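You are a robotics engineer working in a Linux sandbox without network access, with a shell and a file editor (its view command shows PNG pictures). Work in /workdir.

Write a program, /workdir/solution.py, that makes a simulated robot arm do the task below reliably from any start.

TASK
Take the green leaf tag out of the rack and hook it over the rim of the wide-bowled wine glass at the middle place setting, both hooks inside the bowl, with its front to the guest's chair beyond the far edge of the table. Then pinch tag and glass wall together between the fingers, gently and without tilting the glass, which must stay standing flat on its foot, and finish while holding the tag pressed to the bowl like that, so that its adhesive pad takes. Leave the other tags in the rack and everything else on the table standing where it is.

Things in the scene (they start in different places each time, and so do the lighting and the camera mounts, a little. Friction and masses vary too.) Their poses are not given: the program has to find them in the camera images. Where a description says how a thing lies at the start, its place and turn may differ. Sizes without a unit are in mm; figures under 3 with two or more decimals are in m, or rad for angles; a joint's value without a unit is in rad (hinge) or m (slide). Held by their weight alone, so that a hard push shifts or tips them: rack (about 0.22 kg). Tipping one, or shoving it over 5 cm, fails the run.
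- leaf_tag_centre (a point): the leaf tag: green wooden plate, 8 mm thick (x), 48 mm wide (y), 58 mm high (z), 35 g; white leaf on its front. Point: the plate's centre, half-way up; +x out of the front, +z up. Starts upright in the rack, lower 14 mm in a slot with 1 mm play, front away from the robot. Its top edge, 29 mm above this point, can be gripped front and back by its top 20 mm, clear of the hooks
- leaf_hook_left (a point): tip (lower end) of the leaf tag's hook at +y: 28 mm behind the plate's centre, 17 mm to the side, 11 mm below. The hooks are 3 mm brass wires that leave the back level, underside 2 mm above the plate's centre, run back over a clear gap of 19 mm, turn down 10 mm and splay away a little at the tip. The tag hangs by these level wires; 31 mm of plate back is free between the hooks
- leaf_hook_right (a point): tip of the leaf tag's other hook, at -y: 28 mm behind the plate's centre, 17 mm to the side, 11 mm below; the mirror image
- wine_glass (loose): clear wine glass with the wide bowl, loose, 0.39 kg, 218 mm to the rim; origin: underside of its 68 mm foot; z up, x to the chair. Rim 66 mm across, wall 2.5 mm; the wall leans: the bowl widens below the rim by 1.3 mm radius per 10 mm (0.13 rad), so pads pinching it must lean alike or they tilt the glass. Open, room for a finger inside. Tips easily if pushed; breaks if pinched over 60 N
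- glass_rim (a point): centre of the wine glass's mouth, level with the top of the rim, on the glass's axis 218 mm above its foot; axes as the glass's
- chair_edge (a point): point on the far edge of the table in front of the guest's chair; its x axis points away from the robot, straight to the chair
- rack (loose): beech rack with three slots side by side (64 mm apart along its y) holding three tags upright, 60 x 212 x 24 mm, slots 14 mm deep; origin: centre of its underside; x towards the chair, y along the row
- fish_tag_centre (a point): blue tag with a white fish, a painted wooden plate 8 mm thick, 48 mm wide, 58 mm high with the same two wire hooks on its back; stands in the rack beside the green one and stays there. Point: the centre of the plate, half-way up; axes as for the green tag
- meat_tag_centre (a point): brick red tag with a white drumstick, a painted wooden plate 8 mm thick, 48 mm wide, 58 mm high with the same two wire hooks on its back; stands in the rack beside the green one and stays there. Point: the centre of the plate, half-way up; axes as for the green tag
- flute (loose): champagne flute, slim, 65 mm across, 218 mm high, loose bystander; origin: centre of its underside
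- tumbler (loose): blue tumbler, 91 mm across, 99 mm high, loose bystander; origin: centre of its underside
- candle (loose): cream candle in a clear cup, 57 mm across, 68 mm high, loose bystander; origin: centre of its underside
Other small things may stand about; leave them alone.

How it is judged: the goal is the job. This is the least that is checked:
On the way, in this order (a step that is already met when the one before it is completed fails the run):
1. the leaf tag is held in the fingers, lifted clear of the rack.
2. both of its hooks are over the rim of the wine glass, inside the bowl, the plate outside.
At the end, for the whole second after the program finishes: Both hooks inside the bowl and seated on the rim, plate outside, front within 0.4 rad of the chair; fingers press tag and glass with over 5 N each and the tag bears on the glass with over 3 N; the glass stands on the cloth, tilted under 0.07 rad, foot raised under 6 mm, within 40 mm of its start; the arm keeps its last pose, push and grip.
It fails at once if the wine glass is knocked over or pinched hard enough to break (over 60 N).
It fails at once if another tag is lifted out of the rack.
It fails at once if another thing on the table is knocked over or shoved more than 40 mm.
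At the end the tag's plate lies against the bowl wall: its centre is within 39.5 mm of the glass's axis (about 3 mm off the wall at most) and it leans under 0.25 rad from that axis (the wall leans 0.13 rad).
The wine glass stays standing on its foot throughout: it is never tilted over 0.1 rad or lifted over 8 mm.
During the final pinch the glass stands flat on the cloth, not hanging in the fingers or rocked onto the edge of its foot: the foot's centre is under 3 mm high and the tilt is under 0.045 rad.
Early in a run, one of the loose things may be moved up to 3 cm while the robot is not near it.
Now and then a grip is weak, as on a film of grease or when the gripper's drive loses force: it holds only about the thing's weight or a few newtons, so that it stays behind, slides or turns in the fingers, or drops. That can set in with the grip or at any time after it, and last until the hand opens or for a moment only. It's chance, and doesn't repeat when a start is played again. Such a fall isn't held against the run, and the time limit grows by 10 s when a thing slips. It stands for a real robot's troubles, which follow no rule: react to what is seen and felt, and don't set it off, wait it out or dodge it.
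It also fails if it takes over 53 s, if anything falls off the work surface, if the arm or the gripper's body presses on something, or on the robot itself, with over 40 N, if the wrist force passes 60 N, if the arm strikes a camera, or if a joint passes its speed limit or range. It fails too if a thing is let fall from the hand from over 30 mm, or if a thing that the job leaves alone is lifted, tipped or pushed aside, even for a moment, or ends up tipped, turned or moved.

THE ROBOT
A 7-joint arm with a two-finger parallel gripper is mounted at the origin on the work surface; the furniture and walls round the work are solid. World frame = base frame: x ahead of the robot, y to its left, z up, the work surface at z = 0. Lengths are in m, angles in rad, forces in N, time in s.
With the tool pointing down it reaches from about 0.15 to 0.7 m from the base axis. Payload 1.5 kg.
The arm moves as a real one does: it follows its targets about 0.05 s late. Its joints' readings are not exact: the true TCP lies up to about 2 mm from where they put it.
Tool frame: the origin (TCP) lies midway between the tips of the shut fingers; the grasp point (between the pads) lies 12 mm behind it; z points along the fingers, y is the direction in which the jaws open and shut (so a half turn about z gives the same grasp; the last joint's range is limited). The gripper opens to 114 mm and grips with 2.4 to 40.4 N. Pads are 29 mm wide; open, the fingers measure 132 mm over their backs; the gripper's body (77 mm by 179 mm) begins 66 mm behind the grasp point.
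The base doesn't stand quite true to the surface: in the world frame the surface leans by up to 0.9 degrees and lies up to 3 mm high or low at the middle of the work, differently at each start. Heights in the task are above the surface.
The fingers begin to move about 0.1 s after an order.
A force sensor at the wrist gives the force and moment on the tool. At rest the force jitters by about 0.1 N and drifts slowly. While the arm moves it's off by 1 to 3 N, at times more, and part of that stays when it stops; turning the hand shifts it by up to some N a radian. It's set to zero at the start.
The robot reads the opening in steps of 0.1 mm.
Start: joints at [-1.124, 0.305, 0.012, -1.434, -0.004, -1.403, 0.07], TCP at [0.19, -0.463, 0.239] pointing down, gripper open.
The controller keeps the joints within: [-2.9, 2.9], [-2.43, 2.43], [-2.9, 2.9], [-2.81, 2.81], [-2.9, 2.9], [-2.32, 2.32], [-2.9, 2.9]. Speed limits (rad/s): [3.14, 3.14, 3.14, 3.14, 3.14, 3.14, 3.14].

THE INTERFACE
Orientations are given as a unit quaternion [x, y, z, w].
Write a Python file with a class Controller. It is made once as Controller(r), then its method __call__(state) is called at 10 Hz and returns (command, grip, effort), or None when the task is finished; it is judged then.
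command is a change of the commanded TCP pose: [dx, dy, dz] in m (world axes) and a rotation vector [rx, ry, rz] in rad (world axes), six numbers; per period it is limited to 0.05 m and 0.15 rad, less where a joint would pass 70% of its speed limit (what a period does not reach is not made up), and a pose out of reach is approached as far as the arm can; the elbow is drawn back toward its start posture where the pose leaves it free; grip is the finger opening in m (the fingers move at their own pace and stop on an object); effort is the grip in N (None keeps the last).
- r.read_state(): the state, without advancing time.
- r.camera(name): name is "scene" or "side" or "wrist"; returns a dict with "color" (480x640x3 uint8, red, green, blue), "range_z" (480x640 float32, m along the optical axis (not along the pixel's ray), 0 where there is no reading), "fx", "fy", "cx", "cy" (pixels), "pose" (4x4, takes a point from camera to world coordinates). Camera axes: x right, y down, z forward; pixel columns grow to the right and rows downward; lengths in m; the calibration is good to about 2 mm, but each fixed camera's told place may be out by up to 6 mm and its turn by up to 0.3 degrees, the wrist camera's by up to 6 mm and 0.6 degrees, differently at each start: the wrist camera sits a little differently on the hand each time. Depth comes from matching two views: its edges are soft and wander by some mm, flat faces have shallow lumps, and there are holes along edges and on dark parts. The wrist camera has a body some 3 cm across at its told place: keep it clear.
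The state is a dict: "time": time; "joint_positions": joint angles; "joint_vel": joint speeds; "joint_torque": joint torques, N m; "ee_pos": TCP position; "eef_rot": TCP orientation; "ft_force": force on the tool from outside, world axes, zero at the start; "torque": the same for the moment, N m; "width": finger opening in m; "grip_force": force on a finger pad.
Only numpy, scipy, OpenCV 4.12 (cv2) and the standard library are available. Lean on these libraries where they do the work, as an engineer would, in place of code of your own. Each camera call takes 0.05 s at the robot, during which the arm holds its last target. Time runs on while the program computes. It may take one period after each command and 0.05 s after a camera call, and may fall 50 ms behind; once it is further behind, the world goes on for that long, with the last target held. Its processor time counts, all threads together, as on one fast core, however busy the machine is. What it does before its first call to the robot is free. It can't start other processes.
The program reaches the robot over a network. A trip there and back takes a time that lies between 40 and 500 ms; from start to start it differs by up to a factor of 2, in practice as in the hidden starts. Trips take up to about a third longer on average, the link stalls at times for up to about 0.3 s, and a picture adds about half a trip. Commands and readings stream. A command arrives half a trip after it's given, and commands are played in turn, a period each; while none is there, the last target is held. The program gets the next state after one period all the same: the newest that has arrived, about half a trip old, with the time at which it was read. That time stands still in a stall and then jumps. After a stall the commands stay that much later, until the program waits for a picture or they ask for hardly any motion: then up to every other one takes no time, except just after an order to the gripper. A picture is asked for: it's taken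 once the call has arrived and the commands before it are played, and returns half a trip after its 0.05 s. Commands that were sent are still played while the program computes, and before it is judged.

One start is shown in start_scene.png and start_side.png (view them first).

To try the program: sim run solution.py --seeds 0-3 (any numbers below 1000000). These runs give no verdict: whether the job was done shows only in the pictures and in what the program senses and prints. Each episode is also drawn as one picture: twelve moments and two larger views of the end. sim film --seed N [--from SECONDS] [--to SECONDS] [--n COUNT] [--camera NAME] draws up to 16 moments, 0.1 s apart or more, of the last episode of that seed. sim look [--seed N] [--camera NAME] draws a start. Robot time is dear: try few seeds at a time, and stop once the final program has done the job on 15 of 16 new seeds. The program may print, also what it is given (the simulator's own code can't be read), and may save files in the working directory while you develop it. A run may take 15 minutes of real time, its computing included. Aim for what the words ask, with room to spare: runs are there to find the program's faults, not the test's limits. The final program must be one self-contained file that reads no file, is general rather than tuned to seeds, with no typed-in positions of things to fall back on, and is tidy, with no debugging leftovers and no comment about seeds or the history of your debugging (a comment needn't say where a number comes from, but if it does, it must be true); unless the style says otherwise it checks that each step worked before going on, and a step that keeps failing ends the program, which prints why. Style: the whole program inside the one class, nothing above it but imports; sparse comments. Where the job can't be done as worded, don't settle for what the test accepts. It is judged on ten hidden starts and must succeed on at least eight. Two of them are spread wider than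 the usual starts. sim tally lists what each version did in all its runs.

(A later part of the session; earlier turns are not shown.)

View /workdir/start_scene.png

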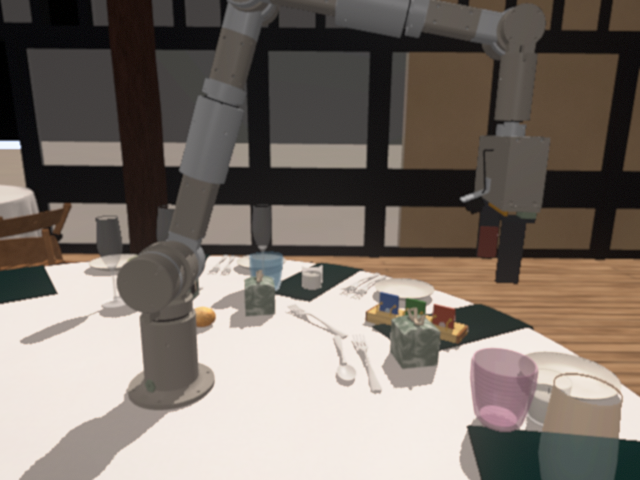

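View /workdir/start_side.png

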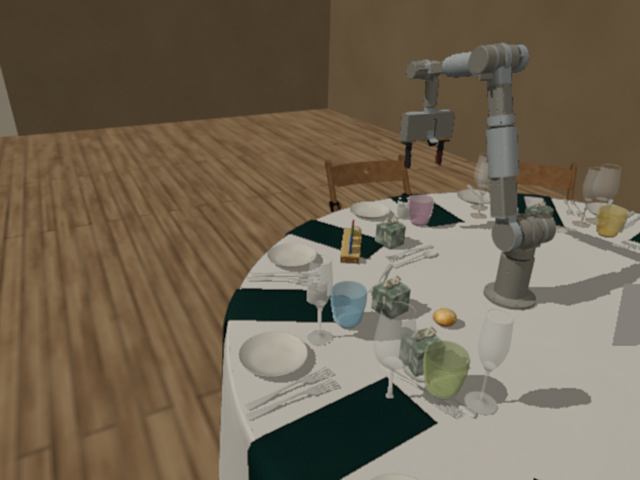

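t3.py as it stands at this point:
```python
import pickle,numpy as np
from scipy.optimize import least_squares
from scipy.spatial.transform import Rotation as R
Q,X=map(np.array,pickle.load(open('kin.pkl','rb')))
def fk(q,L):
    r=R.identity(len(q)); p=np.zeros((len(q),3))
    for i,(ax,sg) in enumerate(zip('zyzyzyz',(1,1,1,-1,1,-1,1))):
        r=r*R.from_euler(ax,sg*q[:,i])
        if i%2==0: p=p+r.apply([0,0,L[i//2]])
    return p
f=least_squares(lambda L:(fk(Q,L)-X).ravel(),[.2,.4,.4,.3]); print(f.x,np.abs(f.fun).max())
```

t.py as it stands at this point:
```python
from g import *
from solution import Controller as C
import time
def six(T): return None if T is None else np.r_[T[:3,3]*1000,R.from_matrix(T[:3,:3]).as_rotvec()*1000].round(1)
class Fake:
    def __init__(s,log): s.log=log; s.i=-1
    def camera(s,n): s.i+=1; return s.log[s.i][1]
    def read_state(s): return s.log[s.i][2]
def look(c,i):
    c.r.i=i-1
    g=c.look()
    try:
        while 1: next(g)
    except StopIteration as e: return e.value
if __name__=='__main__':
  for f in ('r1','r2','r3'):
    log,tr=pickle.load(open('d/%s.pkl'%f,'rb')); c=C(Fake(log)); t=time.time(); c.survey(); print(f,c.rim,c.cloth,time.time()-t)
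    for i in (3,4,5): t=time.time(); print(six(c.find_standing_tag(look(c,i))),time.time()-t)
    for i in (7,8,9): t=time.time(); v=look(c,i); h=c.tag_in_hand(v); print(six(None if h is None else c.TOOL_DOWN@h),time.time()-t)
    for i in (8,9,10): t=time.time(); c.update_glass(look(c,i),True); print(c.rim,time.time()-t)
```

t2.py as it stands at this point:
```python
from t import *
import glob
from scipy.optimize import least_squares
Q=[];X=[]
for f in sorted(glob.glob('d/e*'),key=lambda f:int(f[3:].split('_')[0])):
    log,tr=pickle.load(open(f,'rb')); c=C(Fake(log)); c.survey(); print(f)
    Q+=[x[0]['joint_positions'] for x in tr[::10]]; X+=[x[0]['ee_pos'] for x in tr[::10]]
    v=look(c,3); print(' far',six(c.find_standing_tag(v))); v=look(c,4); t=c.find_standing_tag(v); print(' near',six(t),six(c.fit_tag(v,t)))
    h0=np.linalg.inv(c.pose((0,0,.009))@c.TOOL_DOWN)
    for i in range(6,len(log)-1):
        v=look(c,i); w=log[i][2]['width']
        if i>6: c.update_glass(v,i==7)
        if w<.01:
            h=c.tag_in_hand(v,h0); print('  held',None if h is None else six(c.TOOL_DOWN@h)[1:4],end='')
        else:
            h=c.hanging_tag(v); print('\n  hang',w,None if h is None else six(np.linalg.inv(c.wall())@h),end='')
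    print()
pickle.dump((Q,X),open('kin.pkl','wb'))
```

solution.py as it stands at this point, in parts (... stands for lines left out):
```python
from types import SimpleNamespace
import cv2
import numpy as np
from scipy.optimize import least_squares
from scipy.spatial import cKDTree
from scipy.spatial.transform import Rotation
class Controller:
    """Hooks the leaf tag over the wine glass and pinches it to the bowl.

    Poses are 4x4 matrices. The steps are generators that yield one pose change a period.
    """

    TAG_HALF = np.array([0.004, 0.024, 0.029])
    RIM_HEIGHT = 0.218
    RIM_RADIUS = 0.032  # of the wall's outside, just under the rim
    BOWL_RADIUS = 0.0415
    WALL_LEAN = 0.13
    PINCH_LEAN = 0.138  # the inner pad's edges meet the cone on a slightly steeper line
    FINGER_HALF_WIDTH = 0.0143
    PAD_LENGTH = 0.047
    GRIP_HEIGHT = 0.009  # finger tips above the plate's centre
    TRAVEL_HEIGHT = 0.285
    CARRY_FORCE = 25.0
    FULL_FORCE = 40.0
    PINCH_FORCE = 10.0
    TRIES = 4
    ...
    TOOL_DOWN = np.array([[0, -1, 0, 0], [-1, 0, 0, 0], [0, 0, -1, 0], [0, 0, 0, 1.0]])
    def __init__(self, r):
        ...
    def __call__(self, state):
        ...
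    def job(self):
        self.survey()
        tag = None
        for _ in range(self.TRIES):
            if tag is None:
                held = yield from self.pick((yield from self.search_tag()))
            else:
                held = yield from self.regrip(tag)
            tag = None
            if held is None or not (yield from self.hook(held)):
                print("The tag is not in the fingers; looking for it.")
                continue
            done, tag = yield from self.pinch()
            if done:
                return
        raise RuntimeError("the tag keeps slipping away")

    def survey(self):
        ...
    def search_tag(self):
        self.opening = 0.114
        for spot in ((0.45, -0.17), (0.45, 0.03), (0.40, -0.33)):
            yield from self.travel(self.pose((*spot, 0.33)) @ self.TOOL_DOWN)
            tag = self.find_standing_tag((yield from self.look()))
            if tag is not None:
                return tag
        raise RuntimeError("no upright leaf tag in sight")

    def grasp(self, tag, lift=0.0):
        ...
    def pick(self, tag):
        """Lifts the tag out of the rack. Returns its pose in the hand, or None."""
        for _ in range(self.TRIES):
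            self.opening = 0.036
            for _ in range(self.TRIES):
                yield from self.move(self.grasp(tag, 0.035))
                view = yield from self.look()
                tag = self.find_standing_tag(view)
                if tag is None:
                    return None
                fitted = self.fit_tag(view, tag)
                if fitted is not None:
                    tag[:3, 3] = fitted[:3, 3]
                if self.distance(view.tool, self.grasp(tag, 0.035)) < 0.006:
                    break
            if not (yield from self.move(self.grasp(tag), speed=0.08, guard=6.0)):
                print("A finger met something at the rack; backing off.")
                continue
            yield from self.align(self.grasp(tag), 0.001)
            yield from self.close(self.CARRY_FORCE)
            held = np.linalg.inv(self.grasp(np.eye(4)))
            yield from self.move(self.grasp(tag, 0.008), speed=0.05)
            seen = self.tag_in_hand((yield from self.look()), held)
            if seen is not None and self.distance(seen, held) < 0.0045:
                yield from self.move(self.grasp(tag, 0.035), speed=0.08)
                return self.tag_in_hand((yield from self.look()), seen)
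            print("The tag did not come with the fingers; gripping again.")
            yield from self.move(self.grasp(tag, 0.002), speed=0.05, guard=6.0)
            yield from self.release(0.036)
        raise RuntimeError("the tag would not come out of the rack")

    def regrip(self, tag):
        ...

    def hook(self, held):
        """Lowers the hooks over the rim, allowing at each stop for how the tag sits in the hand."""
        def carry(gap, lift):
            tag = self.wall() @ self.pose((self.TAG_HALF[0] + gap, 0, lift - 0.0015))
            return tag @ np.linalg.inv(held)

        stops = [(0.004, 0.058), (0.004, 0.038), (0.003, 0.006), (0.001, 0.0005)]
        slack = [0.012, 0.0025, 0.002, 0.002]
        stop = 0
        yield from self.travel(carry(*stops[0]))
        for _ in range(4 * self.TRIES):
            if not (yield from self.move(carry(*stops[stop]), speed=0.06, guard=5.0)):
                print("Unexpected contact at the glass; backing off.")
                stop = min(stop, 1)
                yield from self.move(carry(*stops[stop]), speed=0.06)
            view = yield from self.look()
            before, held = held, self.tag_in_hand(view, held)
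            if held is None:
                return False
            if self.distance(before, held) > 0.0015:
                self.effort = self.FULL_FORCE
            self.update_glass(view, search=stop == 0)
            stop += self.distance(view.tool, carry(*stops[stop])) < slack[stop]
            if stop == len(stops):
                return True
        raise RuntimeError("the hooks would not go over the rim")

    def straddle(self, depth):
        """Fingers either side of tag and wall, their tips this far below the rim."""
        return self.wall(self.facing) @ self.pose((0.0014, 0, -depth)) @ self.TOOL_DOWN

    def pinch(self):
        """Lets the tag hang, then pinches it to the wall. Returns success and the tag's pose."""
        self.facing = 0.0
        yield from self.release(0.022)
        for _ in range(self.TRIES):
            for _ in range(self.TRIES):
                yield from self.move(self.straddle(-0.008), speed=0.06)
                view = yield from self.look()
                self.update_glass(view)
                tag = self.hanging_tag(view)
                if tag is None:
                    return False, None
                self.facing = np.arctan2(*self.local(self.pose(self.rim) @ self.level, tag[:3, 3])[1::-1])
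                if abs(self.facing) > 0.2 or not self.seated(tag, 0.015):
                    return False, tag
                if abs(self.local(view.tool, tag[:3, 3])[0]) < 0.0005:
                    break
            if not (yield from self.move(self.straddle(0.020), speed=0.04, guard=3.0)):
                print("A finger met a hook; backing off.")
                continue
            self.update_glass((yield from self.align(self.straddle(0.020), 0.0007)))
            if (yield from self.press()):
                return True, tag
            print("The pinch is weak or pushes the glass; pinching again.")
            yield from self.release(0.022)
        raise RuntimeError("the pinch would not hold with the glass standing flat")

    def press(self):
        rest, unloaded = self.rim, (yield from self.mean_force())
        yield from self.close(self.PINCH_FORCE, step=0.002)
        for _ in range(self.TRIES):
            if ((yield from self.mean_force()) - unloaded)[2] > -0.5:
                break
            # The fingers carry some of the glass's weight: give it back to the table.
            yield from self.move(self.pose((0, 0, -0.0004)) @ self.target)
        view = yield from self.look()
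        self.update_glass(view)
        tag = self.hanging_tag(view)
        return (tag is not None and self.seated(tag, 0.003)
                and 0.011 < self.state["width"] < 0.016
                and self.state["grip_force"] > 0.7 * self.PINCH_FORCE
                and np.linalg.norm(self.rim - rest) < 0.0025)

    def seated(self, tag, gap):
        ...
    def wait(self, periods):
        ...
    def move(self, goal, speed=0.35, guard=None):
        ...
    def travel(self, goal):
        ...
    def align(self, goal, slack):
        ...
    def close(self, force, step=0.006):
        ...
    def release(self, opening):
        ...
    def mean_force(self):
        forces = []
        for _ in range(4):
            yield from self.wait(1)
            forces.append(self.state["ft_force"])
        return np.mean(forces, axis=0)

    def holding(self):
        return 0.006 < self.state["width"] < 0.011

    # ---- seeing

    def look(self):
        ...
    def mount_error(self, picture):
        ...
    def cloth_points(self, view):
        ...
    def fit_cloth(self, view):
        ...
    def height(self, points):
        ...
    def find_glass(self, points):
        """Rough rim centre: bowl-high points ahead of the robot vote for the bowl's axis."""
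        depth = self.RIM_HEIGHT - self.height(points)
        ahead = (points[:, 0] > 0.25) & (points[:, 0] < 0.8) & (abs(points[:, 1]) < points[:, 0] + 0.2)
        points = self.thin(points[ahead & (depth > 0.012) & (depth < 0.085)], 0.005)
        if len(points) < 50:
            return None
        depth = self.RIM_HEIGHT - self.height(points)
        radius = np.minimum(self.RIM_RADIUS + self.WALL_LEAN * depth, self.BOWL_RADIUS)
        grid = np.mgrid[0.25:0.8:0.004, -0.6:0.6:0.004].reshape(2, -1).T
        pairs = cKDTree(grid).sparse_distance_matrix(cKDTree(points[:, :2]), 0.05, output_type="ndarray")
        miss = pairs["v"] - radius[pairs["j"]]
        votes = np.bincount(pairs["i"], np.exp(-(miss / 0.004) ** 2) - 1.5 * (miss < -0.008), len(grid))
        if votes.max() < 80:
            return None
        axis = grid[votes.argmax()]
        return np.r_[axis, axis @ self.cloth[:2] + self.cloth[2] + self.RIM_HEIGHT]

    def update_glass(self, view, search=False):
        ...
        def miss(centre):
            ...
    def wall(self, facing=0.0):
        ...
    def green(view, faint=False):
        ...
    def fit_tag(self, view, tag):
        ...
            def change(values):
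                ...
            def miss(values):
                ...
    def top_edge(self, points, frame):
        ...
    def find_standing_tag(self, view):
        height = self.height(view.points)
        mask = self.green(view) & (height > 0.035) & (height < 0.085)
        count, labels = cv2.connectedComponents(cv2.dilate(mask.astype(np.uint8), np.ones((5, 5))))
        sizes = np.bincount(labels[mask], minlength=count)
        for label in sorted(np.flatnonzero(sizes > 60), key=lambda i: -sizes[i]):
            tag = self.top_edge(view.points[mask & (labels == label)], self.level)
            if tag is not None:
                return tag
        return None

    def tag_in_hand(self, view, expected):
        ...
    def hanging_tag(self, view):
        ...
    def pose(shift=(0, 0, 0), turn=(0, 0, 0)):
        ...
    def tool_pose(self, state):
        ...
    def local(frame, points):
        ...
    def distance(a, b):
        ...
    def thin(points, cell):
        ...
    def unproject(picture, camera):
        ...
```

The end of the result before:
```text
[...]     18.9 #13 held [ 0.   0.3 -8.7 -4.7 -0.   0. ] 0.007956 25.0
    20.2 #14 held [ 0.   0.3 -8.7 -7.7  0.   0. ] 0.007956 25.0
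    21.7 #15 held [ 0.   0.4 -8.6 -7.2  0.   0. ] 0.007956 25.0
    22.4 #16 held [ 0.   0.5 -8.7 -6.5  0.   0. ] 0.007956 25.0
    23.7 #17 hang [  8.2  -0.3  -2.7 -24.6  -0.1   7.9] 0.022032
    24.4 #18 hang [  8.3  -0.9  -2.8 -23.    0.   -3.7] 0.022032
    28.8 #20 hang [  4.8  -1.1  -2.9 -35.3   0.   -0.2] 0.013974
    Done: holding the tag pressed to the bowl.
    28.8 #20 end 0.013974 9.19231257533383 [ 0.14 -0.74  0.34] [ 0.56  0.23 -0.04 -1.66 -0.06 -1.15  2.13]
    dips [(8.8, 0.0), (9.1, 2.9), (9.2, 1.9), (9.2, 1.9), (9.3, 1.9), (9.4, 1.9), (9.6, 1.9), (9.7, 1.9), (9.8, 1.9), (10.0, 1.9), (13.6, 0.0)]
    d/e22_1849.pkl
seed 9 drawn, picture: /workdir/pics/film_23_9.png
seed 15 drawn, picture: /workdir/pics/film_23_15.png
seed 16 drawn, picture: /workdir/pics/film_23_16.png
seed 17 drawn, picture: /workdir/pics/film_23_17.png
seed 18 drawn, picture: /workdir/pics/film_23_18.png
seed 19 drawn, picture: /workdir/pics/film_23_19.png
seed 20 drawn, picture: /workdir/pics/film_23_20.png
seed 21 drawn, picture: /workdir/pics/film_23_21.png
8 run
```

```bash
cd /workdir; cat > t3.py <<'E'
import pickle,numpy as np,glob
from scipy.optimize import least_squares
from scipy.spatial.transform import Rotation as R
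np.set_printoptions(precision=4,suppress=True,linewidth=150)
Q=[];X=[];O=[]
for f in glob.glob('d/e*'):
    log,tr=pickle.load(open(f,'rb'))
    for x in tr[::8]: Q.append(x[0]['joint_positions']);X.append(x[0]['ee_pos']);O.append(x[0]['eef_rot'])
    if 'e19' in f: print([(round(x[0]['time'],1),x[0]['ft_force'].round(1)) for x in tr if np.linalg.norm(x[0]['ft_force'])>2.3])
Q,X,O=map(np.array,(Q,X,O))
import itertools
for s3,s5,s7 in itertools.product((1,-1),repeat=3):
  def fk(q,L):
    r=R.identity(len(q)); p=np.zeros((len(q),3))
    for i,(ax,sg) in enumerate(zip('zyzyzyz',(1,1,s3,-1,s5,-1,s7))):
        r=r*R.from_euler(ax,sg*q[:,i])
        if i%2==0: p=p+r.apply([0,0,L[i//2]])
    return p,r
  f=least_squares(lambda L:(fk(Q,L)[0]-X).ravel(),[.2,.4,.4,.3]); d=(fk(Q,f.x)[1].inv()*R.from_quat(O)); print(s3,s5,s7,f.x,np.abs(f.fun).max(),d.mean().as_rotvec(),(d*d.mean().inv()).magnitude().max())
E
python3 t3.py
cat > drop.txt <<'E'

Dev = Controller
class Controller(Dev):
    def hook(s,held):
        frac=(s.rim[1]*1000%10)/10
        goal=s.wall()@s.pose((.008,0,.058))@np.linalg.inv(held); n=0; g=s.travel(goal); k=int(4+frac*26); print('drop at',k)
        for c in g:
            n+=1
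            if n==k: s.opening=0.012; at=s.target[:3,3].copy(); print(at)
            yield c
            if n>k+3: break
        s.opening=.114
        yield from s.travel(s.pose((at[0],at[1]+.03,.30))@s.TOOL_DOWN)
        yield from s.look()
        raise RuntimeError('test')
E
cat solution.py wrap.txt drop.txt > dev.py; sim run dev.py --seeds 22-27 | grep -v "held\|stand"
```

```text
[(1.3, array([-2.4, -1.4,  0. ])), (4.0, array([1.1, 1.8, 1.1])), (4.5, array([1.8, 2.3, 0.7]))]
1 1 1 [0.3409 0.4523 0.361  0.4746] 0.038009723032699366 [-0.     -0.      3.1416] 7.753503178762057e-16
1 1 -1 [0.3409 0.4523 0.361  0.4746] 0.03800972302620731 [-0.      0.      0.3322] 2.972758775527681
1 -1 1 [-0.3146  0.4857  0.3882 -0.1596] 0.05946880166543844 [-0.1323  0.0499  3.1166] 0.4264861194522553
1 -1 -1 [-0.3146  0.4857  0.3882 -0.1596] 0.05946880166512486 [-0.      0.112   0.3027] 3.0024320065108125
-1 1 1 [-0.2856  0.5094  0.3748 -0.1053] 0.20883481234848933 [ 0.0773 -0.0032  3.0209] 0.6510474877447384
-1 1 -1 [-0.2856  0.5094  0.3748 -0.1053] 0.20883481227009626 [ 0.0112 -0.0625  0.2048] 3.056712082471548
-1 -1 1 [0.0631 0.4944 0.3592 0.2351] 0.20897217384844122 [-0.0545  0.0321  2.9988] 0.6325818900640412
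-1 -1 -1 [0.0631 0.4944 0.3592 0.2351] 0.20897217390512937 [-0.      0.0494  0.1768] 3.08375753933626
seed 22: ran (14.82 s, 0.07 s of it while the program computed)
  peaks (forces smoothed over 0.04 s; joint_speed as a share of its limit): {'wrist_N': 4.86, 'joint_speed': 0.37}
  printed:
    drop at 14
    [ 0.45785898 -0.24130027  0.285     ]
    Stopped: test
    13.4 #9 end 0.113934 0.0 [-0.38  0.12 -0.05] [-0.39  0.3   0.04 -1.27 -0.01 -1.57  1.21]
    dips [(8.0, 0.0)]
    d/e25_1949.pkl
seed 23: ran (14.28 s, 0.07 s of it while the program computed)
  peaks (forces smoothed over 0.04 s; joint_speed as a share of its limit): {'wrist_N': 1.54, 'joint_speed': 0.37}
  printed:
    drop at 9
    [ 0.48582859 -0.0902253   0.25559077]
    Stopped: test
    12.8 #9 end 0.112914 0.0 [ 0.22  0.34 -0.47] [-0.1   0.26  0.06 -1.32 -0.01 -1.56  1.53]
    dips [(8.1, 0.0)]
    d/e24_1952.pkl
seed 24: ran (14.49 s, 0.09 s of it while the program computed)
  peaks (forces smoothed over 0.04 s; joint_speed as a share of its limit): {'wrist_N': 1.25, 'joint_speed': 0.37}
  printed:
    drop at 9
    [ 0.45583191 -0.24076092  0.25467391]
    Stopped: test
    13.0 #9 end 0.11322 0.0 [-0.35 -0.05 -0.21] [-0.4   0.29  0.04 -1.28 -0.01 -1.57  1.21]
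    dips [(8.2, 0.0)]
    d/e26_1950.pkl
seed 25: ran (15.48 s, 0.08 s of it while the program computed)
  peaks (forces smoothed over 0.04 s; joint_speed as a share of its limit): {'wrist_N': 4.7, 'joint_speed': 0.37}
  printed:
    drop at 24
    [0.50390286 0.00454217 0.285     ]
    Stopped: test
    14.0 #8 end 0.114036 0.0 [-0.55  0.01 -0.06] [ 0.06  0.29  0.1  -1.28 -0.03 -1.57  1.73]
    dips [(7.3, 0.0)]
    d/e23_1951.pkl
seed 26: ran (13.62 s, 0.07 s of it while the program computed)
  peaks (forces smoothed over 0.04 s; joint_speed as a share of its limit): {'wrist_N': 2.25, 'joint_speed': 0.37}
  printed:
    drop at 4
    [ 0.43891368 -0.28561939  0.13173146]
    Stopped: test
    12.2 #8 end 0.114036 0.0 [-0.19  0.14 -0.38] [-0.5   0.31  0.05 -1.26 -0.02 -1.57  1.12]
    dips [(7.3, 0.0)]
    d/e27_1983.pkl
seed 27: ran (15.1 s, 0.07 s of it while the program computed)
  peaks (forces smoothed over 0.04 s; joint_speed as a share of its limit): {'wrist_N': 5.59, 'joint_speed': 0.37}
  printed:
    drop at 14
    [ 0.43073474 -0.15183706  0.28501491]
    Stopped: test
    13.6 #9 end 0.114036 0.0 [ 0.16  0.06 -0.06] [-0.22  0.17  0.02 -1.44 -0.   -1.53  1.37]
    dips [(8.1, 0.0), (8.5, 7.7), (8.6, 7.7), (8.7, 7.7), (8.8, 7.7), (8.9, 7.7), (9.0, 7.7), (9.1, 7.7), (9.4, 7.7), (9.5, 7.7), (9.6, 7.7), (9.7, 7.7), (9.8, 7.7), (9.9, 7.7), (10.0, 7.7), (10.1, 7.7), (10.2, 7.7), (10.3, 7.7), (10.5, 7.7), (10.6, 7.7)]
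    d/e28_1986.pkl
seed 22 drawn, picture: /workdir/pics/film_29_22.png
seed 23 drawn, picture: /workdir/pics/film_29_23.png
seed 24 drawn, picture: /workdir/pics/film_29_24.png
seed 25 drawn, picture: /workdir/pics/film_29_25.png
seed 26 drawn, picture: /workdir/pics/film_29_26.png
seed 27 drawn, picture: /workdir/pics/film_29_27.png
6 run
```

```bash
cd /workdir; cat > t2.py <<'E'
from t import *
import glob
ims=[]
for f in range(23,29):
    log,tr=pickle.load(open(glob.glob('d/e%d_*'%f)[0],'rb')); ims.append(log[-2][1]['color'][:390,:,::-1])
cv2.imwrite('a.png',vs([hs(ims[:3]),hs(ims[3:])]))
log,tr=pickle.load(open(glob.glob('d/e19_*')[0],'rb'))
for st,T,w in tr:
  if 19<st['time']<25: print('%.2f'%st['time'],((st['ee_pos']-T[:3,3])*1000).round(1),(st['ee_pos']*1000).round(1),st['ft_force'].round(1),round(st['width'],4))
E
python3 t2.py
```

View /workdir/a.png

```text
19.02 [ 1.1  0.7 -0.3] [504.9 274.6 221.4] [ 0.1 -0.1 -0.1] 0.022
19.12 [ 0.8  0.6 -0.3] [504.6 274.5 221.4] [0.4 0.2 0. ] 0.022
19.23 [ 0.5  0.4 -0.1] [504.3 274.3 221.6] [ 0.6  0.3 -0.1] 0.022
19.32 [0.1 0.2 0.5] [504.2 274.2 221.8] [0.6 0.2 0.1] 0.022
19.55 [-0.1  0.1  2.2] [504.2 274.1 222.2] [0.3 0.2 0.2] 0.022
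19.65 [-0.4  0.1  4.2] [504.2 274.  222. ] [0.3 0.2 0.1] 0.022
19.75 [-0.7  0.1  6.4] [504.4 274.  221.3] [0.4 0.2 0. ] 0.022
19.85 [-0.9  0.1  8.5] [504.6 273.9 220.1] [0.3 0.3 0.1] 0.022
19.95 [-0.9  0.1 10. ] [505.1 273.8 218. ] [1.1 0.2 0.3] 0.022
20.05 [-0.9  0.1  9.6] [505.6 273.8 214. ] [0.3 0.2 0.2] 0.022
20.15 [-0.9  0.1  8.6] [506.1 273.7 209.6] [ 0.1 -0.2 -0.6] 0.022
20.25 [-0.8  0.1  7.2] [506.6 273.6 205.3] [0.5 0.6 0.2] 0.022
20.35 [-0.6  0.1  5.7] [507.1 273.6 201.6] [ 0.5 -0.2  0.5] 0.022
20.45 [-0.4  0.   4. ] [507.5 273.5 198.5] [0.2 0.3 0.3] 0.022
20.55 [-0.2  0.   2.2] [507.8 273.5 196.2] [ 0.3  0.3 -0. ] 0.022
20.65 [-0.  -0.   0.8] [508.  273.5 194.9] [ 0.5 -0.1 -0.2] 0.022
20.75 [ 0.1 -0.   0.4] [508.1 273.5 194.4] [ 0.2 -0.  -0. ] 0.022
20.85 [ 0.  -0.   0.4] [508.  273.4 194.4] [ 0.3 -0.   0.1] 0.022
20.95 [-0.1 -0.1  0.3] [507.9 273.4 194.3] [ 0.3 -0.1  0.2] 0.022
21.05 [-0.1 -0.1  0.2] [507.9 273.4 194.3] [ 0.3 -0.1  0.2] 0.022
21.15 [-0.1 -0.   0.1] [507.8 273.3 194.2] [0.4 0.  0.2] 0.022
21.38 [-0.1 -0.1  0. ] [507.8 273.3 194.1] [0.2 0.  0. ] 0.022
21.48 [-0.2 -0.1  0. ] [507.7 273.3 194.1] [0.3 0.2 0.1] 0.022
21.57 [-0.2 -0.2  0. ] [507.7 273.2 194.1] [0.2 0.1 0.2] 0.022
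21.68 [-0.3 -0.2 -0.2] [507.6 273.2 193.9] [ 0.2  0.1 -0.1] 0.022
21.77 [-0.3 -0.2 -0.3] [507.6 273.1 193.8] [0.2 0.2 0. ] 0.022
21.88 [-0.4 -0.3 -0.4] [507.5 273.1 193.7] [0.2 0.2 0.1] 0.0208
21.98 [-0.4 -0.3 -0.4] [507.5 273.  193.7] [0.1 0.1 0. ] 0.0189
22.07 [-0.3 -0.4 -0.4] [507.5 273.  193.7] [0.6 0.1 0.4] 0.0169
22.18 [-0.3 -0.3 -0.2] [507.6 273.1 193.9] [0.2 0.3 0.4] 0.0149
22.27 [-0.6 -0.8 -0.2] [507.3 272.6 193.9] [-0.1 -0.5  0.4] 0.0141
22.38 [-0.7 -0.6 -0.2] [507.2 272.7 193.9] [-0.2 -0.4  0. ] 0.014
22.48 [-0.5 -0.5 -0.2] [507.4 272.8 193.9] [-0.3 -0.5 -0.1] 0.0141
22.57 [-0.4 -0.4 -0.2] [507.5 273.  193.9] [ 0.  -0.4 -0.2] 0.0141
22.68 [-0.3 -0.1 -0.1] [507.6 273.3 194. ] [-0.2 -0.3 -0.5] 0.0141
22.77 [-0.2  0.  -0.1] [507.7 273.4 194. ] [-0.2 -0.5 -0.7] 0.0141
22.88 [-0.2  0.1 -0.1] [507.7 273.5 194. ] [-0.1 -0.5 -0.9] 0.014
22.98 [-0.2  0.2 -0. ] [507.7 273.6 194.1] [-0.2 -0.3 -1. ] 0.014
23.07 [-0.1  0.2  0. ] [507.8 273.6 194.1] [-0.2 -0.2 -1.2] 0.014
23.18 [-0.1  0.3  0.1] [507.8 273.6 194.2] [-0.1 -0.3 -1.5] 0.014
23.27 [-0.1  0.3  0.5] [507.8 273.6 194.2] [-0.3 -0.2 -1.5] 0.014
23.38 [-0.   0.3  0.5] [507.9 273.7 194.2] [-0.4 -0.2 -1.5] 0.014
23.48 [0.3 0.3 0.5] [508.1 273.7 194.2] [-0.1 -0.1 -1.4] 0.014
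23.57 [0.3 0.2 0.5] [508.2 273.6 194.2] [-0.2 -0.2 -1.4] 0.014
23.68 [0.3 0.2 0.5] [508.1 273.6 194.2] [-0.3 -0.2 -1.3] 0.014
23.77 [0.3 0.2 0.9] [508.1 273.6 194.2] [-0.2 -0.1 -1.3] 0.014
23.88 [0.3 0.2 0.9] [508.2 273.6 194.2] [-0.2 -0.3 -1.1] 0.014
23.98 [0.6 0.3 0.8] [508.4 273.6 194.1] [-0.1 -0.2 -1.1] 0.0141
24.07 [0.6 0.2 0.8] [508.4 273.6 194.1] [-0.1 -0.2 -1. ] 0.0141
24.18 [0.6 0.2 0.8] [508.4 273.6 194.1] [-0.1 -0.2 -0.7] 0.0141
24.27 [0.6 0.2 1.2] [508.5 273.6 194.1] [-0.1 -0.2 -0.5] 0.0141
24.38 [0.6 0.2 1.2] [508.5 273.6 194.1] [-0.1 -0.2 -0.4] 0.0141
24.48 [0.8 0.3 1.1] [508.7 273.7 194. ] [-0.1  0.  -0.2] 0.0141
24.57 [0.8 0.3 1.1] [508.7 273.7 194. ] [-0.1 -0.1  0. ] 0.0141
24.68 [0.8 0.3 1.1] [508.7 273.7 194. ] [-0.1 -0.1  0.1] 0.0141
24.77 [0.8 0.3 1.1] [508.7 273.7 194. ] [-0.1 -0.1  0.4] 0.0141
24.88 [0.8 0.3 1.1] [508.7 273.7 194. ] [-0.  -0.1  0.6] 0.0141
24.98 [0.9 0.3 1.1] [508.7 273.7 194. ] [ 0.  -0.1  0.8] 0.0141
```

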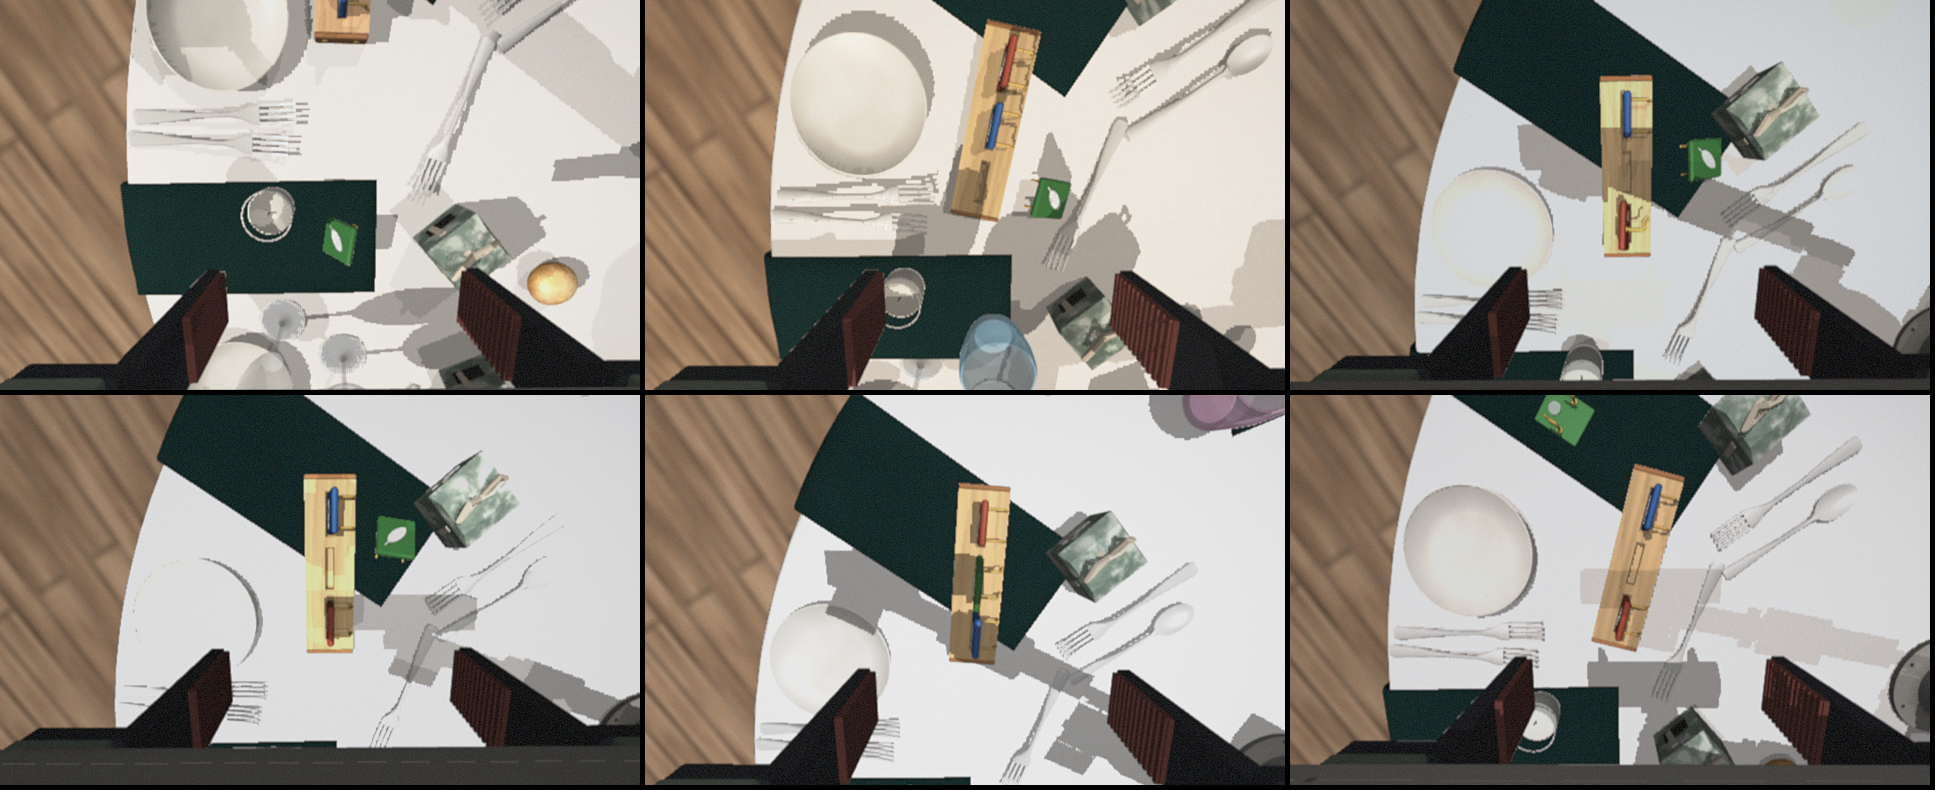

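```bash
cd /workdir; python3 - <<'E'
s=open('solution.py').read()
def rep(a,b):
    global s
    assert a in s,a
    s=s.replace(a,b)
rep('''            if held is None or not (yield from self.hook(held)):
                print("The tag is not in the fingers; looking for it.")
                continue
''','''            if held is None or not ((yield from self.hook(held)) or (yield from self.follow_fallen_tag())):
                continue
''')
rep('''            if seen is not None and self.distance(seen, held) < 0.0045:
                yield from self.move(self.grasp(tag, 0.035), speed=0.08)
                return self.tag_in_hand((yield from self.look()), seen)
            print("The tag did not come with the fingers; gripping again.")
''','''            if seen is not None and self.distance(seen, held) < 0.0045 and self.firm():
                return seen
            print("The grip on the tag is weak; gripping again.")
''')
rep('"""Lifts the tag out of the rack. Returns its pose in the hand, or None."""','"""Grips the tag and starts it up its slot. Returns its pose in the hand, or None."""')
rep('''        stops = [(0.004, 0.058), (0.004, 0.038), (0.003, 0.006), (0.001, 0.0005)]
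        slack = [0.012, 0.0025, 0.002, 0.002]
''','''        stops = [(0.010, 0.058), (0.007, 0.038), (0.003, 0.006), (0.001, 0.0005)]
        slack = [0.04, 0.003, 0.002, 0.002]
''')
rep('''            if held is None:
                return False
            if self.distance(before''','''            if held is None:
                print("The tag has slipped out of the fingers.")
                return False
            if self.distance(before''')
rep('''    def straddle(self, depth):''','''    def follow_fallen_tag(self):
        """If the lost tag has caught on the rim, puts the fingers either side of it."""
        self.facing = 0.0
        yield from self.release(0.038)
        view = yield from self.look()
        self.update_glass(view, search=True)
        if self.hanging_tag(view) is None:
            return False
        around = self.wall() @ self.pose((0.009, 0, 0.012)) @ self.TOOL_DOWN
        return (yield from self.move(around, speed=0.04, guard=3.5))

    def straddle(self, depth):''')
rep("guard=3.0","guard=3.5")
rep("[0]) < 0.0005:","[0]) < 0.0007:")
rep('''                and 0.011 < self.state["width"] < 0.016
                and self.state["grip_force"] > 0.7 * self.PINCH_FORCE
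''','''                and 0.011 < self.state["width"] < 0.016 and self.firm()
''')
rep('''    def holding(self):''','''    def firm(self):
        return self.state["grip_force"] > 0.7 * self.effort

    def holding(self):''')
rep('''            if tag is not None:
                return tag
        return None
''','''            if tag is not None and abs(self.height(tag[:3, 3]) - self.RACKED_HEIGHT) < 0.008:
                return tag
        return None
''')
rep("    RIM_HEIGHT = 0.218\n","    RACKED_HEIGHT = 0.039  # of the plate's centre\n    RIM_HEIGHT = 0.218\n")
rep('"no upright leaf tag in sight"','"the leaf tag is neither in the rack nor on the glass"')
open('solution.py','w').write(s)
E
cat > t2.py <<'E'
from t import *
import glob
from scipy.spatial import cKDTree
def votes(self,points):
        depth = self.RIM_HEIGHT - self.height(points)
        ahead = (points[:, 0] > 0.25) & (points[:, 0] < 0.8) & (abs(points[:, 1]) < points[:, 0] + 0.2)
        points = self.thin(points[ahead & (depth > 0.012) & (depth < 0.085)], 0.005)
        depth = self.RIM_HEIGHT - self.height(points)
        radius = np.minimum(self.RIM_RADIUS + self.WALL_LEAN * depth, self.BOWL_RADIUS)
        grid = np.mgrid[0.25:0.8:0.004, -0.6:0.6:0.004].reshape(2, -1).T
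        pairs = cKDTree(grid).sparse_distance_matrix(cKDTree(points[:, :2]), 0.05, output_type="ndarray")
        miss = pairs["v"] - radius[pairs["j"]]
        v = np.bincount(pairs["i"], np.exp(-(miss / 0.004) ** 2) - 1.5 * (miss < -0.008), len(grid))
        a=grid[v.argmax()]; w=v*(np.linalg.norm(grid-a,axis=1)>.06); b=grid[w.argmax()]
        return a,int(v.max()),b,int(w.max()),round(np.linalg.norm(a-b),3)
for f in sorted(glob.glob('d/e*'),key=lambda f:int(f[3:].split('_')[0])):
    log,tr=pickle.load(open(f,'rb')); c=C(Fake(log)); c.survey()
    V=[c.unproject(x[1],x[1]['pose']) for x in log[:2]]; P=[v.points[v.valid] for v in V]
    t=c.find_standing_tag(look(c,3)); t2=c.find_standing_tag(look(c,4))
    print(f[2:5],*votes(c,np.vstack(P)),'| side',*votes(c,P[1])[1::2],'tag',t[:2,3],c.height(t[:3,3]).round(4),c.height(t2[:3,3]).round(4))
E
python3 t2.py
```

```text
e4_ [0.666 0.108] 458 [0.398 0.208] 100 0.286 | side 256 107 tag [ 0.4423 -0.3072] 0.0388 0.0385
e5_ [0.498 0.18 ] 513 [0.458 0.12 ] 133 0.072 | side 274 68 tag [ 0.4656 -0.1536] 0.0386 0.0389
e6_ [0.398 0.22 ] 672 [0.554 0.164] 97 0.166 | side 341 102 tag [ 0.4386 -0.3539] 0.0347 0.0355
e7_ [0.51  0.128] 564 [0.55  0.192] 105 0.075 | side 294 105 tag [ 0.4439 -0.1451] 0.0365 0.0367
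e8_ [0.454 0.14 ] 581 [0.378 0.156] 111 0.078 | side 327 95 tag [ 0.4773 -0.0716] 0.0378 0.0374
Traceback (most recent call last):
  File "/workdir/t2.py", line 20, in <module>
    print(f[2:5],*votes(c,np.vstack(P)),'| side',*votes(c,P[1])[1::2],'tag',t[:2,3],c.height(t[:3,3]).round(4),c.height(t2[:3,3]).round(4))
                                                                            ~^^^^^^
TypeError: 'NoneType' object is not subscriptable
```

```bash
cd /workdir; python3 - <<'E'
s=open('solution.py').read()
def rep(a,b):
    global s
    assert a in s,a
    s=s.replace(a,b)
rep('''        height = self.height(view.points)
        mask =''','''        cloth = np.median(self.height(self.cloth_points(view)))
        height = self.height(view.points) - cloth
        mask =''')
rep("abs(self.height(tag[:3, 3]) - self.RACKED_HEIGHT) < 0.008","abs(self.height(tag[:3, 3]) - cloth - self.RACKED_HEIGHT) < 0.01")
open('solution.py','w').write(s)
s=open('t2.py').read()
s=s.replace("c.height(t[:3,3]).round(4),c.height(t2[:3,3]).round(4)","c.height(t[:3,3]).round(4),[(round(m:=np.median(c.height(c.cloth_points(look(c,i)))),4),round(c.height(x[:3,3])-m,4)) for i,x in((3,t),(4,t2))]")
s="import numpy as np; np.set_printoptions(legacy='1.25')\n"+s
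open('t2.py','w').write(s)
E
python3 t2.py
```

```text
e4_ [0.666 0.108] 458 [0.398 0.208] 100 0.286 | side 256 107 tag [ 0.4423 -0.3072] 0.0388 [(0.0012, 0.0376), (0.0005, 0.038)]
e5_ [0.498 0.18 ] 513 [0.458 0.12 ] 133 0.072 | side 274 68 tag [ 0.4656 -0.1536] 0.0386 [(-0.0006, 0.0391), (-0.0, 0.0389)]
e6_ [0.398 0.22 ] 672 [0.554 0.164] 97 0.166 | side 341 102 tag [ 0.4386 -0.3539] 0.0347 [(-0.0028, 0.0375), (-0.003, 0.0385)]
e7_ [0.51  0.128] 564 [0.55  0.192] 105 0.075 | side 294 105 tag [ 0.4439 -0.1451] 0.0365 [(-0.0025, 0.039), (-0.0019, 0.0386)]
e8_ [0.454 0.14 ] 581 [0.378 0.156] 111 0.078 | side 327 95 tag [ 0.4773 -0.0716] 0.0378 [(-0.0004, 0.0383), (-0.0012, 0.0386)]
e9_ [0.542 0.2  ] 323 [0.374 0.128] 91 0.183 | side 322 96 tag [ 0.4759 -0.0752] 0.0308 [(-0.006, 0.0368), (-0.0065, 0.0381)]
e10 [0.594 0.212] 348 [0.518 0.224] 110 0.077 | side 246 93 tag [ 0.4397 -0.3188] 0.041 [(0.0018, 0.0392), (0.003, 0.0375)]
e11 [0.49 0.08] 562 [0.434 0.128] 143 0.074 | side 205 107 tag [ 0.463  -0.0705] 0.0371 [(-0.0022, 0.0394), (-0.0017, 0.0393)]
e12 [0.414 0.396] 369 [0.546 0.264] 94 0.187 | side 369 92 tag [ 0.4343 -0.2705] 0.0388 [(0.0023, 0.0365), (0.001, 0.0376)]
e13 [0.554 0.124] 252 [0.43 0.3 ] 101 0.215 | side 293 84 tag [ 0.4806 -0.1745] 0.0377 [(-0.0009, 0.0386), (-0.0001, 0.038)]
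e14 [0.454 0.228] 654 [0.494 0.292] 92 0.075 | side 335 92 tag [ 0.4881 -0.0785] 0.0307 [(-0.0055, 0.0362), (-0.0053, 0.0378)]
e15 [0.526 0.208] 348 [0.374 0.12 ] 91 0.176 | side 311 101 tag [ 0.4784 -0.1885] 0.0331 [(-0.0041, 0.0372), (-0.0042, 0.0376)]
e16 [0.502 0.176] 507 [0.538 0.244] 124 0.077 | side 294 136 tag [ 0.4504 -0.2116] 0.0344 [(-0.0028, 0.0372), (-0.003, 0.0376)]
e17 [0.594 0.212] 348 [0.518 0.224] 110 0.077 | side 246 93 tag [ 0.4398 -0.3183] 0.0408 [(0.0018, 0.0391), (0.003, 0.0375)]
e18 [0.642 0.116] 447 [0.446 0.196] 127 0.212 | side 282 119 tag [ 0.4554 -0.0868] 0.038 [(-0.0015, 0.0396), (-0.0016, 0.0396)]
e19 [0.474 0.272] 517 [0.426 0.068] 100 0.21 | side 327 75 tag [ 0.4192 -0.2858] 0.0304 [(-0.0072, 0.0377), (-0.0068, 0.039)]
e20 [0.506 0.1  ] 349 [0.414 0.116] 122 0.093 | side 287 110 tag [ 0.4607 -0.0753] 0.0391 [(0.0019, 0.0372), (0.0016, 0.0384)]
e21 [0.546 0.124] 493 [0.474 0.128] 125 0.072 | side 270 100 tag [ 0.4419 -0.0852] 0.0387 [(0.0015, 0.0372), (0.0008, 0.0387)]
e22 [0.41  0.192] 627 [0.41 0.3 ] 94 0.108 | side 296 97 tag [0.4674 0.0116] 0.0324 [(-0.0034, 0.0358), (-0.0049, 0.0391)]
e23 [0.486 0.268] 391 [0.586 0.204] 125 0.119 | side 323 110 tag [ 0.4894 -0.2612] 0.0374 [(-0.0026, 0.04), (-0.0004, 0.0382)]
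e24 [0.466 0.232] 629 [0.538 0.224] 95 0.072 | side 308 90 tag [ 0.4836 -0.091 ] 0.0367 [(-0.0008, 0.0375), (-0.0019, 0.0383)]
e25 [0.494 0.244] 552 [0.486 0.172] 128 0.072 | side 325 82 tag [ 0.4549 -0.2525] 0.0427 [(0.0044, 0.0383), (0.0048, 0.0373)]
e26 [0.494 0.232] 292 [0.494 0.168] 140 0.064 | side 305 96 tag [ 0.4565 -0.2421] 0.0385 [(-0.0004, 0.0389), (-0.0002, 0.038)]
e27 [0.482 0.26 ] 472 [0.458 0.44 ] 91 0.182 | side 341 91 tag [ 0.4384 -0.2849] 0.0425 [(0.0039, 0.0386), (0.0043, 0.0384)]
e28 [0.57  0.144] 467 [0.51  0.452] 96 0.314 | side 268 97 tag [ 0.4227 -0.1645] 0.0382 [(0.0018, 0.0364), (0.001, 0.0379)]
```

```bash
cd /workdir; sed -i 's/votes.max() < 80/votes.max() < 100/' solution.py
cat > drop.txt <<'E'

Dev = Controller
class Controller(Dev):
    mode=None; n=0
    def update_glass(s,v,search=False):
        super().update_glass(v,search); s.n+=1
        if s.mode is None: s.mode=int(os.getpid())%3; print('mode',s.mode)
    def look(s):
        if s.n==1 and s.mode in(0,1) and not hasattr(s,'did'):
            s.did=1
            if s.mode==0: yield from s.move(s.pose((0,0,.02))@s.target)
            yield from s.wait(3); s.opening=.011; yield from s.wait(4); s.opening=0; yield from s.wait(3)
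        return (yield from super().look())
    def seated(s,t,g):
        if s.mode==2 and not hasattr(s,'did'): s.did=1; return False
        return super().seated(t,g)
E
cat solution.py wrap.txt drop.txt > dev.py; sim run dev.py --seeds 28-31 | cut -c1-150
```

```text
seed 28: ran (30.74 s, 0.2 s of it while the program computed)
  peaks (forces smoothed over 0.04 s; joint_speed as a share of its limit): {'wrist_N': 6.16, 'joint_speed': 0.37}
  printed:
    3.5 #3 stand [ 494.2  -78.9   37.4    3.1   -6.7 -230.6]
    5.4 #4 stand [ 495.5  -76.6   38.8    3.1   -6.7 -235.8]
    9.1 #7 held [-0.   0.4 -9.3 -9.4  0.  -0. ] 0.007956 6.3
    The grip on the tag is weak; gripping again.
    10.9 #8 stand [ 498.3  -77.8   38.8    3.1   -6.7 -239.6]
    14.0 #10 held [ 0.   0.5 -8.8 -9.1  0.   0. ] 0.007956 25.0
    17.3 #11 held [  0.    0.4  -8.8 -12.9  -0.    0. ] 0.007956 25.0
    17.3 #11 rim [420.9 220.8 218. ] tool/wall [15.   6.8 64.5  9.4 -0.2  0.7] F [-0.1  0.1 -0.7]
    mode 1
    19.5 #12 held None 0.000408 0.0
    The tag has slipped out of the fingers.
    20.6 #13 rim [421.  221.  217.9] tool/wall [11.1 -0.9 45.5 12.9 -0.5 -0.5] F [-0.2 -0.2  0.1]
    20.6 #13 hang [ 22.6  -1.  -11.1   3.1  -0.  -18.7] 0.038045999999999996
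    25.1 #14 stand None
    26.9 #15 stand None
    29.3 #16 stand None
    Stopped: the leaf tag is neither in the rack nor on the glass
    29.3 #16 end 0.114036 0.0 [-0.01 -0.39  0.09] [-0.56  0.36 -0.1  -1.12  0.04 -1.67  0.92]
    dips [(8.0, 0.0), (8.3, 7.2), (8.4, 6.4), (8.5, 6.3), (8.6, 6.3), (8.7, 6.3), (8.8, 6.3), (8.9, 6.3), (9.0, 6.3), (9.2, 6.3), (12.8, 0.0), (18.7, 
    d/e29_2146.pkl
seed 29: ran (34.93 s, 0.17 s of it while the program computed)
  peaks (forces smoothed over 0.04 s; joint_speed as a share of its limit): {'wrist_N': 2.24, 'joint_speed': 0.37}
  printed:
    3.5 #3 stand [477.2 -21.2  38.3 -13.3  -1.2 -40.7]
    5.5 #4 stand [478.2 -20.4  38.3 -13.3  -1.1 -22.9]
    9.9 #8 held [  0.   -0.2 -12.8   4.6   0.   -0. ] 0.007854 25.0
    13.2 #9 held [  0.   -0.2 -12.8   8.4   0.    0. ] 0.007854 25.0
    13.2 #9 rim [364.5 220.7 213.7] tool/wall [14.6 -0.8 68.5 -6.4  1.8  0.5] F [ 0.  -0.  -0.4]
    mode 2
    14.4 #10 held [  0.   -0.3 -12.7   3.6   0.   -0. ] 0.007854 25.0
    14.4 #10 rim [364.4 220.9 212.8] tool/wall [11.6 -0.  50.2 -8.7 -0.7 -0.4] F [ 0.1 -0.1 -0.1]
    15.8 #11 held [  0.   -0.2 -12.7   5.8   0.    0. ] 0.007854 25.0
    15.8 #11 rim [364.4 220.9 213.6] tool/wall [ 6.8  0.4 16.6 -3.1 -0.1 -0.1] F [-0.1 -0.3 -0.2]
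    16.6 #12 held [  0.   -0.2 -12.7   7.2   0.    0. ] 0.007854 25.0
    16.6 #12 rim [364.5 221.  213.5] tool/wall [ 5.5  0.4 12.3 -5.1 -1.2 -0.3] F [ 0.1  0.2 -0. ]
    17.8 #13 rim [364.5 221.1 213.7] tool/wall [1.7 0.3 7.7 0.1 0.3 0.4] F [ 0.  -0.1 -0. ]
    17.8 #13 hang [ 8.3 -0.4 -2.5 -5.6 -0.1 20.4] 0.022032
    The tag hangs askew; taking it again.
    21.7 #15 held [  0.   -1.8 -12.3 -29.9   0.   -0. ] 0.007854 25.0
    23.0 #16 held [  0.   -1.7 -12.3 -27.6   0.   -0. ] 0.007854 25.0
    23.0 #16 rim [364.4 220.8 213.7] tool/wall [15.   0.5 69.1 29.8 -0.7 -3.1] F [ 0.6  0.  -0.5]
    24.2 #17 held [  0.   -1.7 -12.3 -30.7   0.   -0. ] 0.007854 25.0
    24.2 #17 rim [364.4 220.9 213. ] tool/wall [10.6  1.9 49.4 27.8  0.3  1.7] F [-0.  -0.1 -0.1]
    25.7 #18 held [ -0.   -1.7 -12.3 -31.3   0.   -0. ] 0.007854 25.0
    25.7 #18 rim [364.4 221.  213.6] tool/wall [ 6.8  1.5 16.1 30.7  0.2  0.4] F [ 0.  -0.1 -0.3]
    26.4 #19 held [ -0.   -1.8 -12.3 -27.5   0.   -0. ] 0.007854 25.0
    26.4 #19 rim [364.4 221.2 213.5] tool/wall [ 4.9  1.2 11.4 31.3  0.1  0.2] F [ 0.2 -0.1  0.2]
    27.7 #20 rim [364.4 221.1 213.8] tool/wall [ 1.5  0.   7.7 -0.2  0.1 -0.4] F [-0.1  0.4  0.3]
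    27.7 #20 hang [  8.1  -1.9  -2.9 -24.3  -0.2  16.9] 0.022032
    28.4 #21 rim [364.4 221.1 213.7] tool/wall [  0.9  -1.6   7.7  -7.    0.9 -46.7] F [0.2 0.2 0.5]
    28.4 #21 hang [  7.5  -3.3  -2.6 -29.2   0.4 -32.5] 0.022032
    29.1 #22 rim [364.4 221.  213.5] tool/wall [  1.3  -2.7   8.2 -11.5   0.2 -82.6] F [-0.1 -0.   0.3]
    29.1 #22 hang [  7.8  -3.7  -2.5 -34.1   0.9 -68.6] 0.022032
    30.9 #23 rim [364.4 221.2 214. ] tool/wall [  1.5  -3.3 -20.3 -12.3  -0.7 -91. ] F [ 0.1 -0.3  0.5]
    33.5 #24 rim [364.9 221.4 214.2] tool/wall [  0.9  -3.8 -20.4 -12.6  -0.6 -91. ] F [-0.6 -0.4  1.3]
    33.5 #24 hang [  4.2  -3.9  -2.5 -49.3   1.5 -74.3] 0.013974
    Done: holding the tag pressed to the bowl.
    33.5 #24 end 0.013974 9.050701449778131 [-0.58 -0.37  1.29] [ 0.71  0.17 -0.07 -1.75 -0.1  -1.12  2.34]
    dips [(8.8, 0.0), (9.4, 3.2)]
    d/e32_2147.pkl
seed 30: ran (27.09 s, 0.15 s of it while the program computed)
  peaks (forces smoothed over 0.04 s; joint_speed as a share of its limit): {'wrist_N': 1.65, 'joint_speed': 0.37}
  printed:
    3.6 #3 stand [ 483.6 -130.4   35.5   -9.6  -10.8   95.2]
    5.4 #4 stand [ 483.  -127.9   35.9   -9.6  -10.9   88.9]
    9.3 #7 held [-0.   0.1 -9.4 -0.2  0.   0. ] 0.007956 25.0
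    12.5 #8 held [ 0.   0.1 -9.5 -1.   0.   0. ] 0.007956 25.0
    12.5 #8 rim [484.9  72.3 213. ] tool/wall [19.7  5.1 69.5  0.7 -0.5  2.7] F [-0.4  0.2 -1. ]
    mode 0
    15.2 #9 held None 0.000408 0.0
    The tag has slipped out of the fingers.
    16.2 #10 rim [484.8  72.2 213.1] tool/wall [14.3 -1.  65.8  0.4 -0.3 -1.4] F [-0.1  0.2 -0.7]
    16.2 #10 hang [ 21.5  -3.6  -9.8 -13.7   0.6 -84.9] 0.038045999999999996
    19.8 #11 rim [484.5  72.7 213.2] tool/wall [ 1.3 -0.6  7.1 -0.4  1.8  0.3] F [ 0.1  0.2 -0.7]
    19.8 #11 hang [  6.7  -5.5  -2.1 -40.4   1.9 -93.9] 0.022032
    20.7 #12 rim [484.3  72.6 212.8] tool/wall [   0.9   -4.6    9.7  -18.7   -2.2 -141.7] F [ 0.1  0.4 -0.7]
    20.7 #12 hang [   7.2   -6.6   -2.1  -47.6    2.  -143.9] 0.022032
    21.3 #13 rim [484.4  72.5 213.2] tool/wall [   1.2   -5.3    7.4  -23.3    0.3 -164.4] F [ 0.1  0.3 -0.6]
    21.3 #13 hang [   7.8   -6.9   -2.7  -48.     2.1 -155.9] 0.022032
    23.1 #14 rim [484.3  72.9 213.6] tool/wall [   1.2   -6.7  -20.5  -23.8    0.1 -169.9] F [ 0.   0.2 -0.4]
    25.6 #15 rim [485.   73.  213.6] tool/wall [   0.4   -6.7  -20.6  -24.     0.5 -169.4] F [-0.6 -0.  -0.1]
    25.6 #15 hang [   3.8   -6.6   -2.3  -63.8    3.3 -154.1] 0.013974
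    Done: holding the tag pressed to the bowl.
    25.6 #15 end 0.013974 9.066815437079754 [-0.63 -0.   -0.05] [ 0.26  0.29 -0.04 -1.59 -0.06 -1.12  1.99]
    dips [(8.1, 0.1), (14.3, 0.0), (14.4, 0.0), (14.6, 0.0), (14.7, 0.0), (14.8, 0.0), (14.8, 0.0), (14.9, 0.0)]
    d/e30_2148.pkl
seed 31: ran (40.7 s, 0.2 s of it while the program computed)
  peaks (forces smoothed over 0.04 s; joint_speed as a share of its limit): {'wrist_N': 20.79, 'joint_speed': 0.38}
  printed:
    3.6 #3 stand [ 460.3 -302.3   34.2    4.7  -14.1 -103.2]
    5.6 #4 stand [ 464.  -305.1   34.4    4.6  -14.2  -84.4]
    9.4 #7 held [  0.    0.2 -16.9  -3.7  -0.   -0. ] 0.007956 1.6
    The grip on the tag is weak; gripping again.
    11.2 #8 stand [ 465.1 -305.6   34.4    4.6  -14.2  -80.9]
    14.3 #10 held [ 0.   0.8 -9.3  7.6  0.   0. ] 0.007956 25.0
    19.1 #11 held [ 0.   0.7 -9.3  6.  -0.   0. ] 0.007956 25.0
    19.1 #11 rim [461.7 295.7 217.5] tool/wall [15.8 -5.9 69.6 -8.9 -0.6 -2.5] F [-0.7 -0.4 -0.5]
    mode 1
    21.4 #12 held None 0.000408 0.0
    The tag has slipped out of the fingers.
    22.5 #13 rim [462.  295.8 217.5] tool/wall [10.4  0.1 46.1 -5.4 -0.3  1.7] F [-0.4 -0.1  0.1]
    22.5 #13 hang None 0.038045999999999996
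    25.8 #14 stand None
    27.7 #15 stand None
    30.0 #16 stand [ 303.3 -292.3   41.7    8.2  -12.7 -607. ]
    31.9 #17 stand None
    35.0 #18 stand None
    36.8 #19 stand None
    39.2 #20 stand None
    Stopped: the leaf tag is neither in the rack nor on the glass
    39.2 #20 end 0.114036 0.0 [-0.41  0.03 -0.02] [-0.59  0.35 -0.05 -1.13  0.02 -1.66  0.93]
    dips [(8.2, 0.0), (8.5, 5.9), (8.6, 1.6), (8.7, 1.6), (8.8, 1.6), (8.9, 1.6), (9.0, 1.6), (9.1, 1.6), (9.2, 1.6), (9.5, 1.6), (13.2, 0.0), (20.6, 
    d/e31_2149.pkl
seed 28 drawn, picture: /workdir/pics/film_33_28.png
seed 29 drawn, picture: /workdir/pics/film_33_29.png
seed 30 drawn, picture: /workdir/pics/film_33_30.png
seed 31 drawn, picture: /workdir/pics/film_33_31.png
4 run
```

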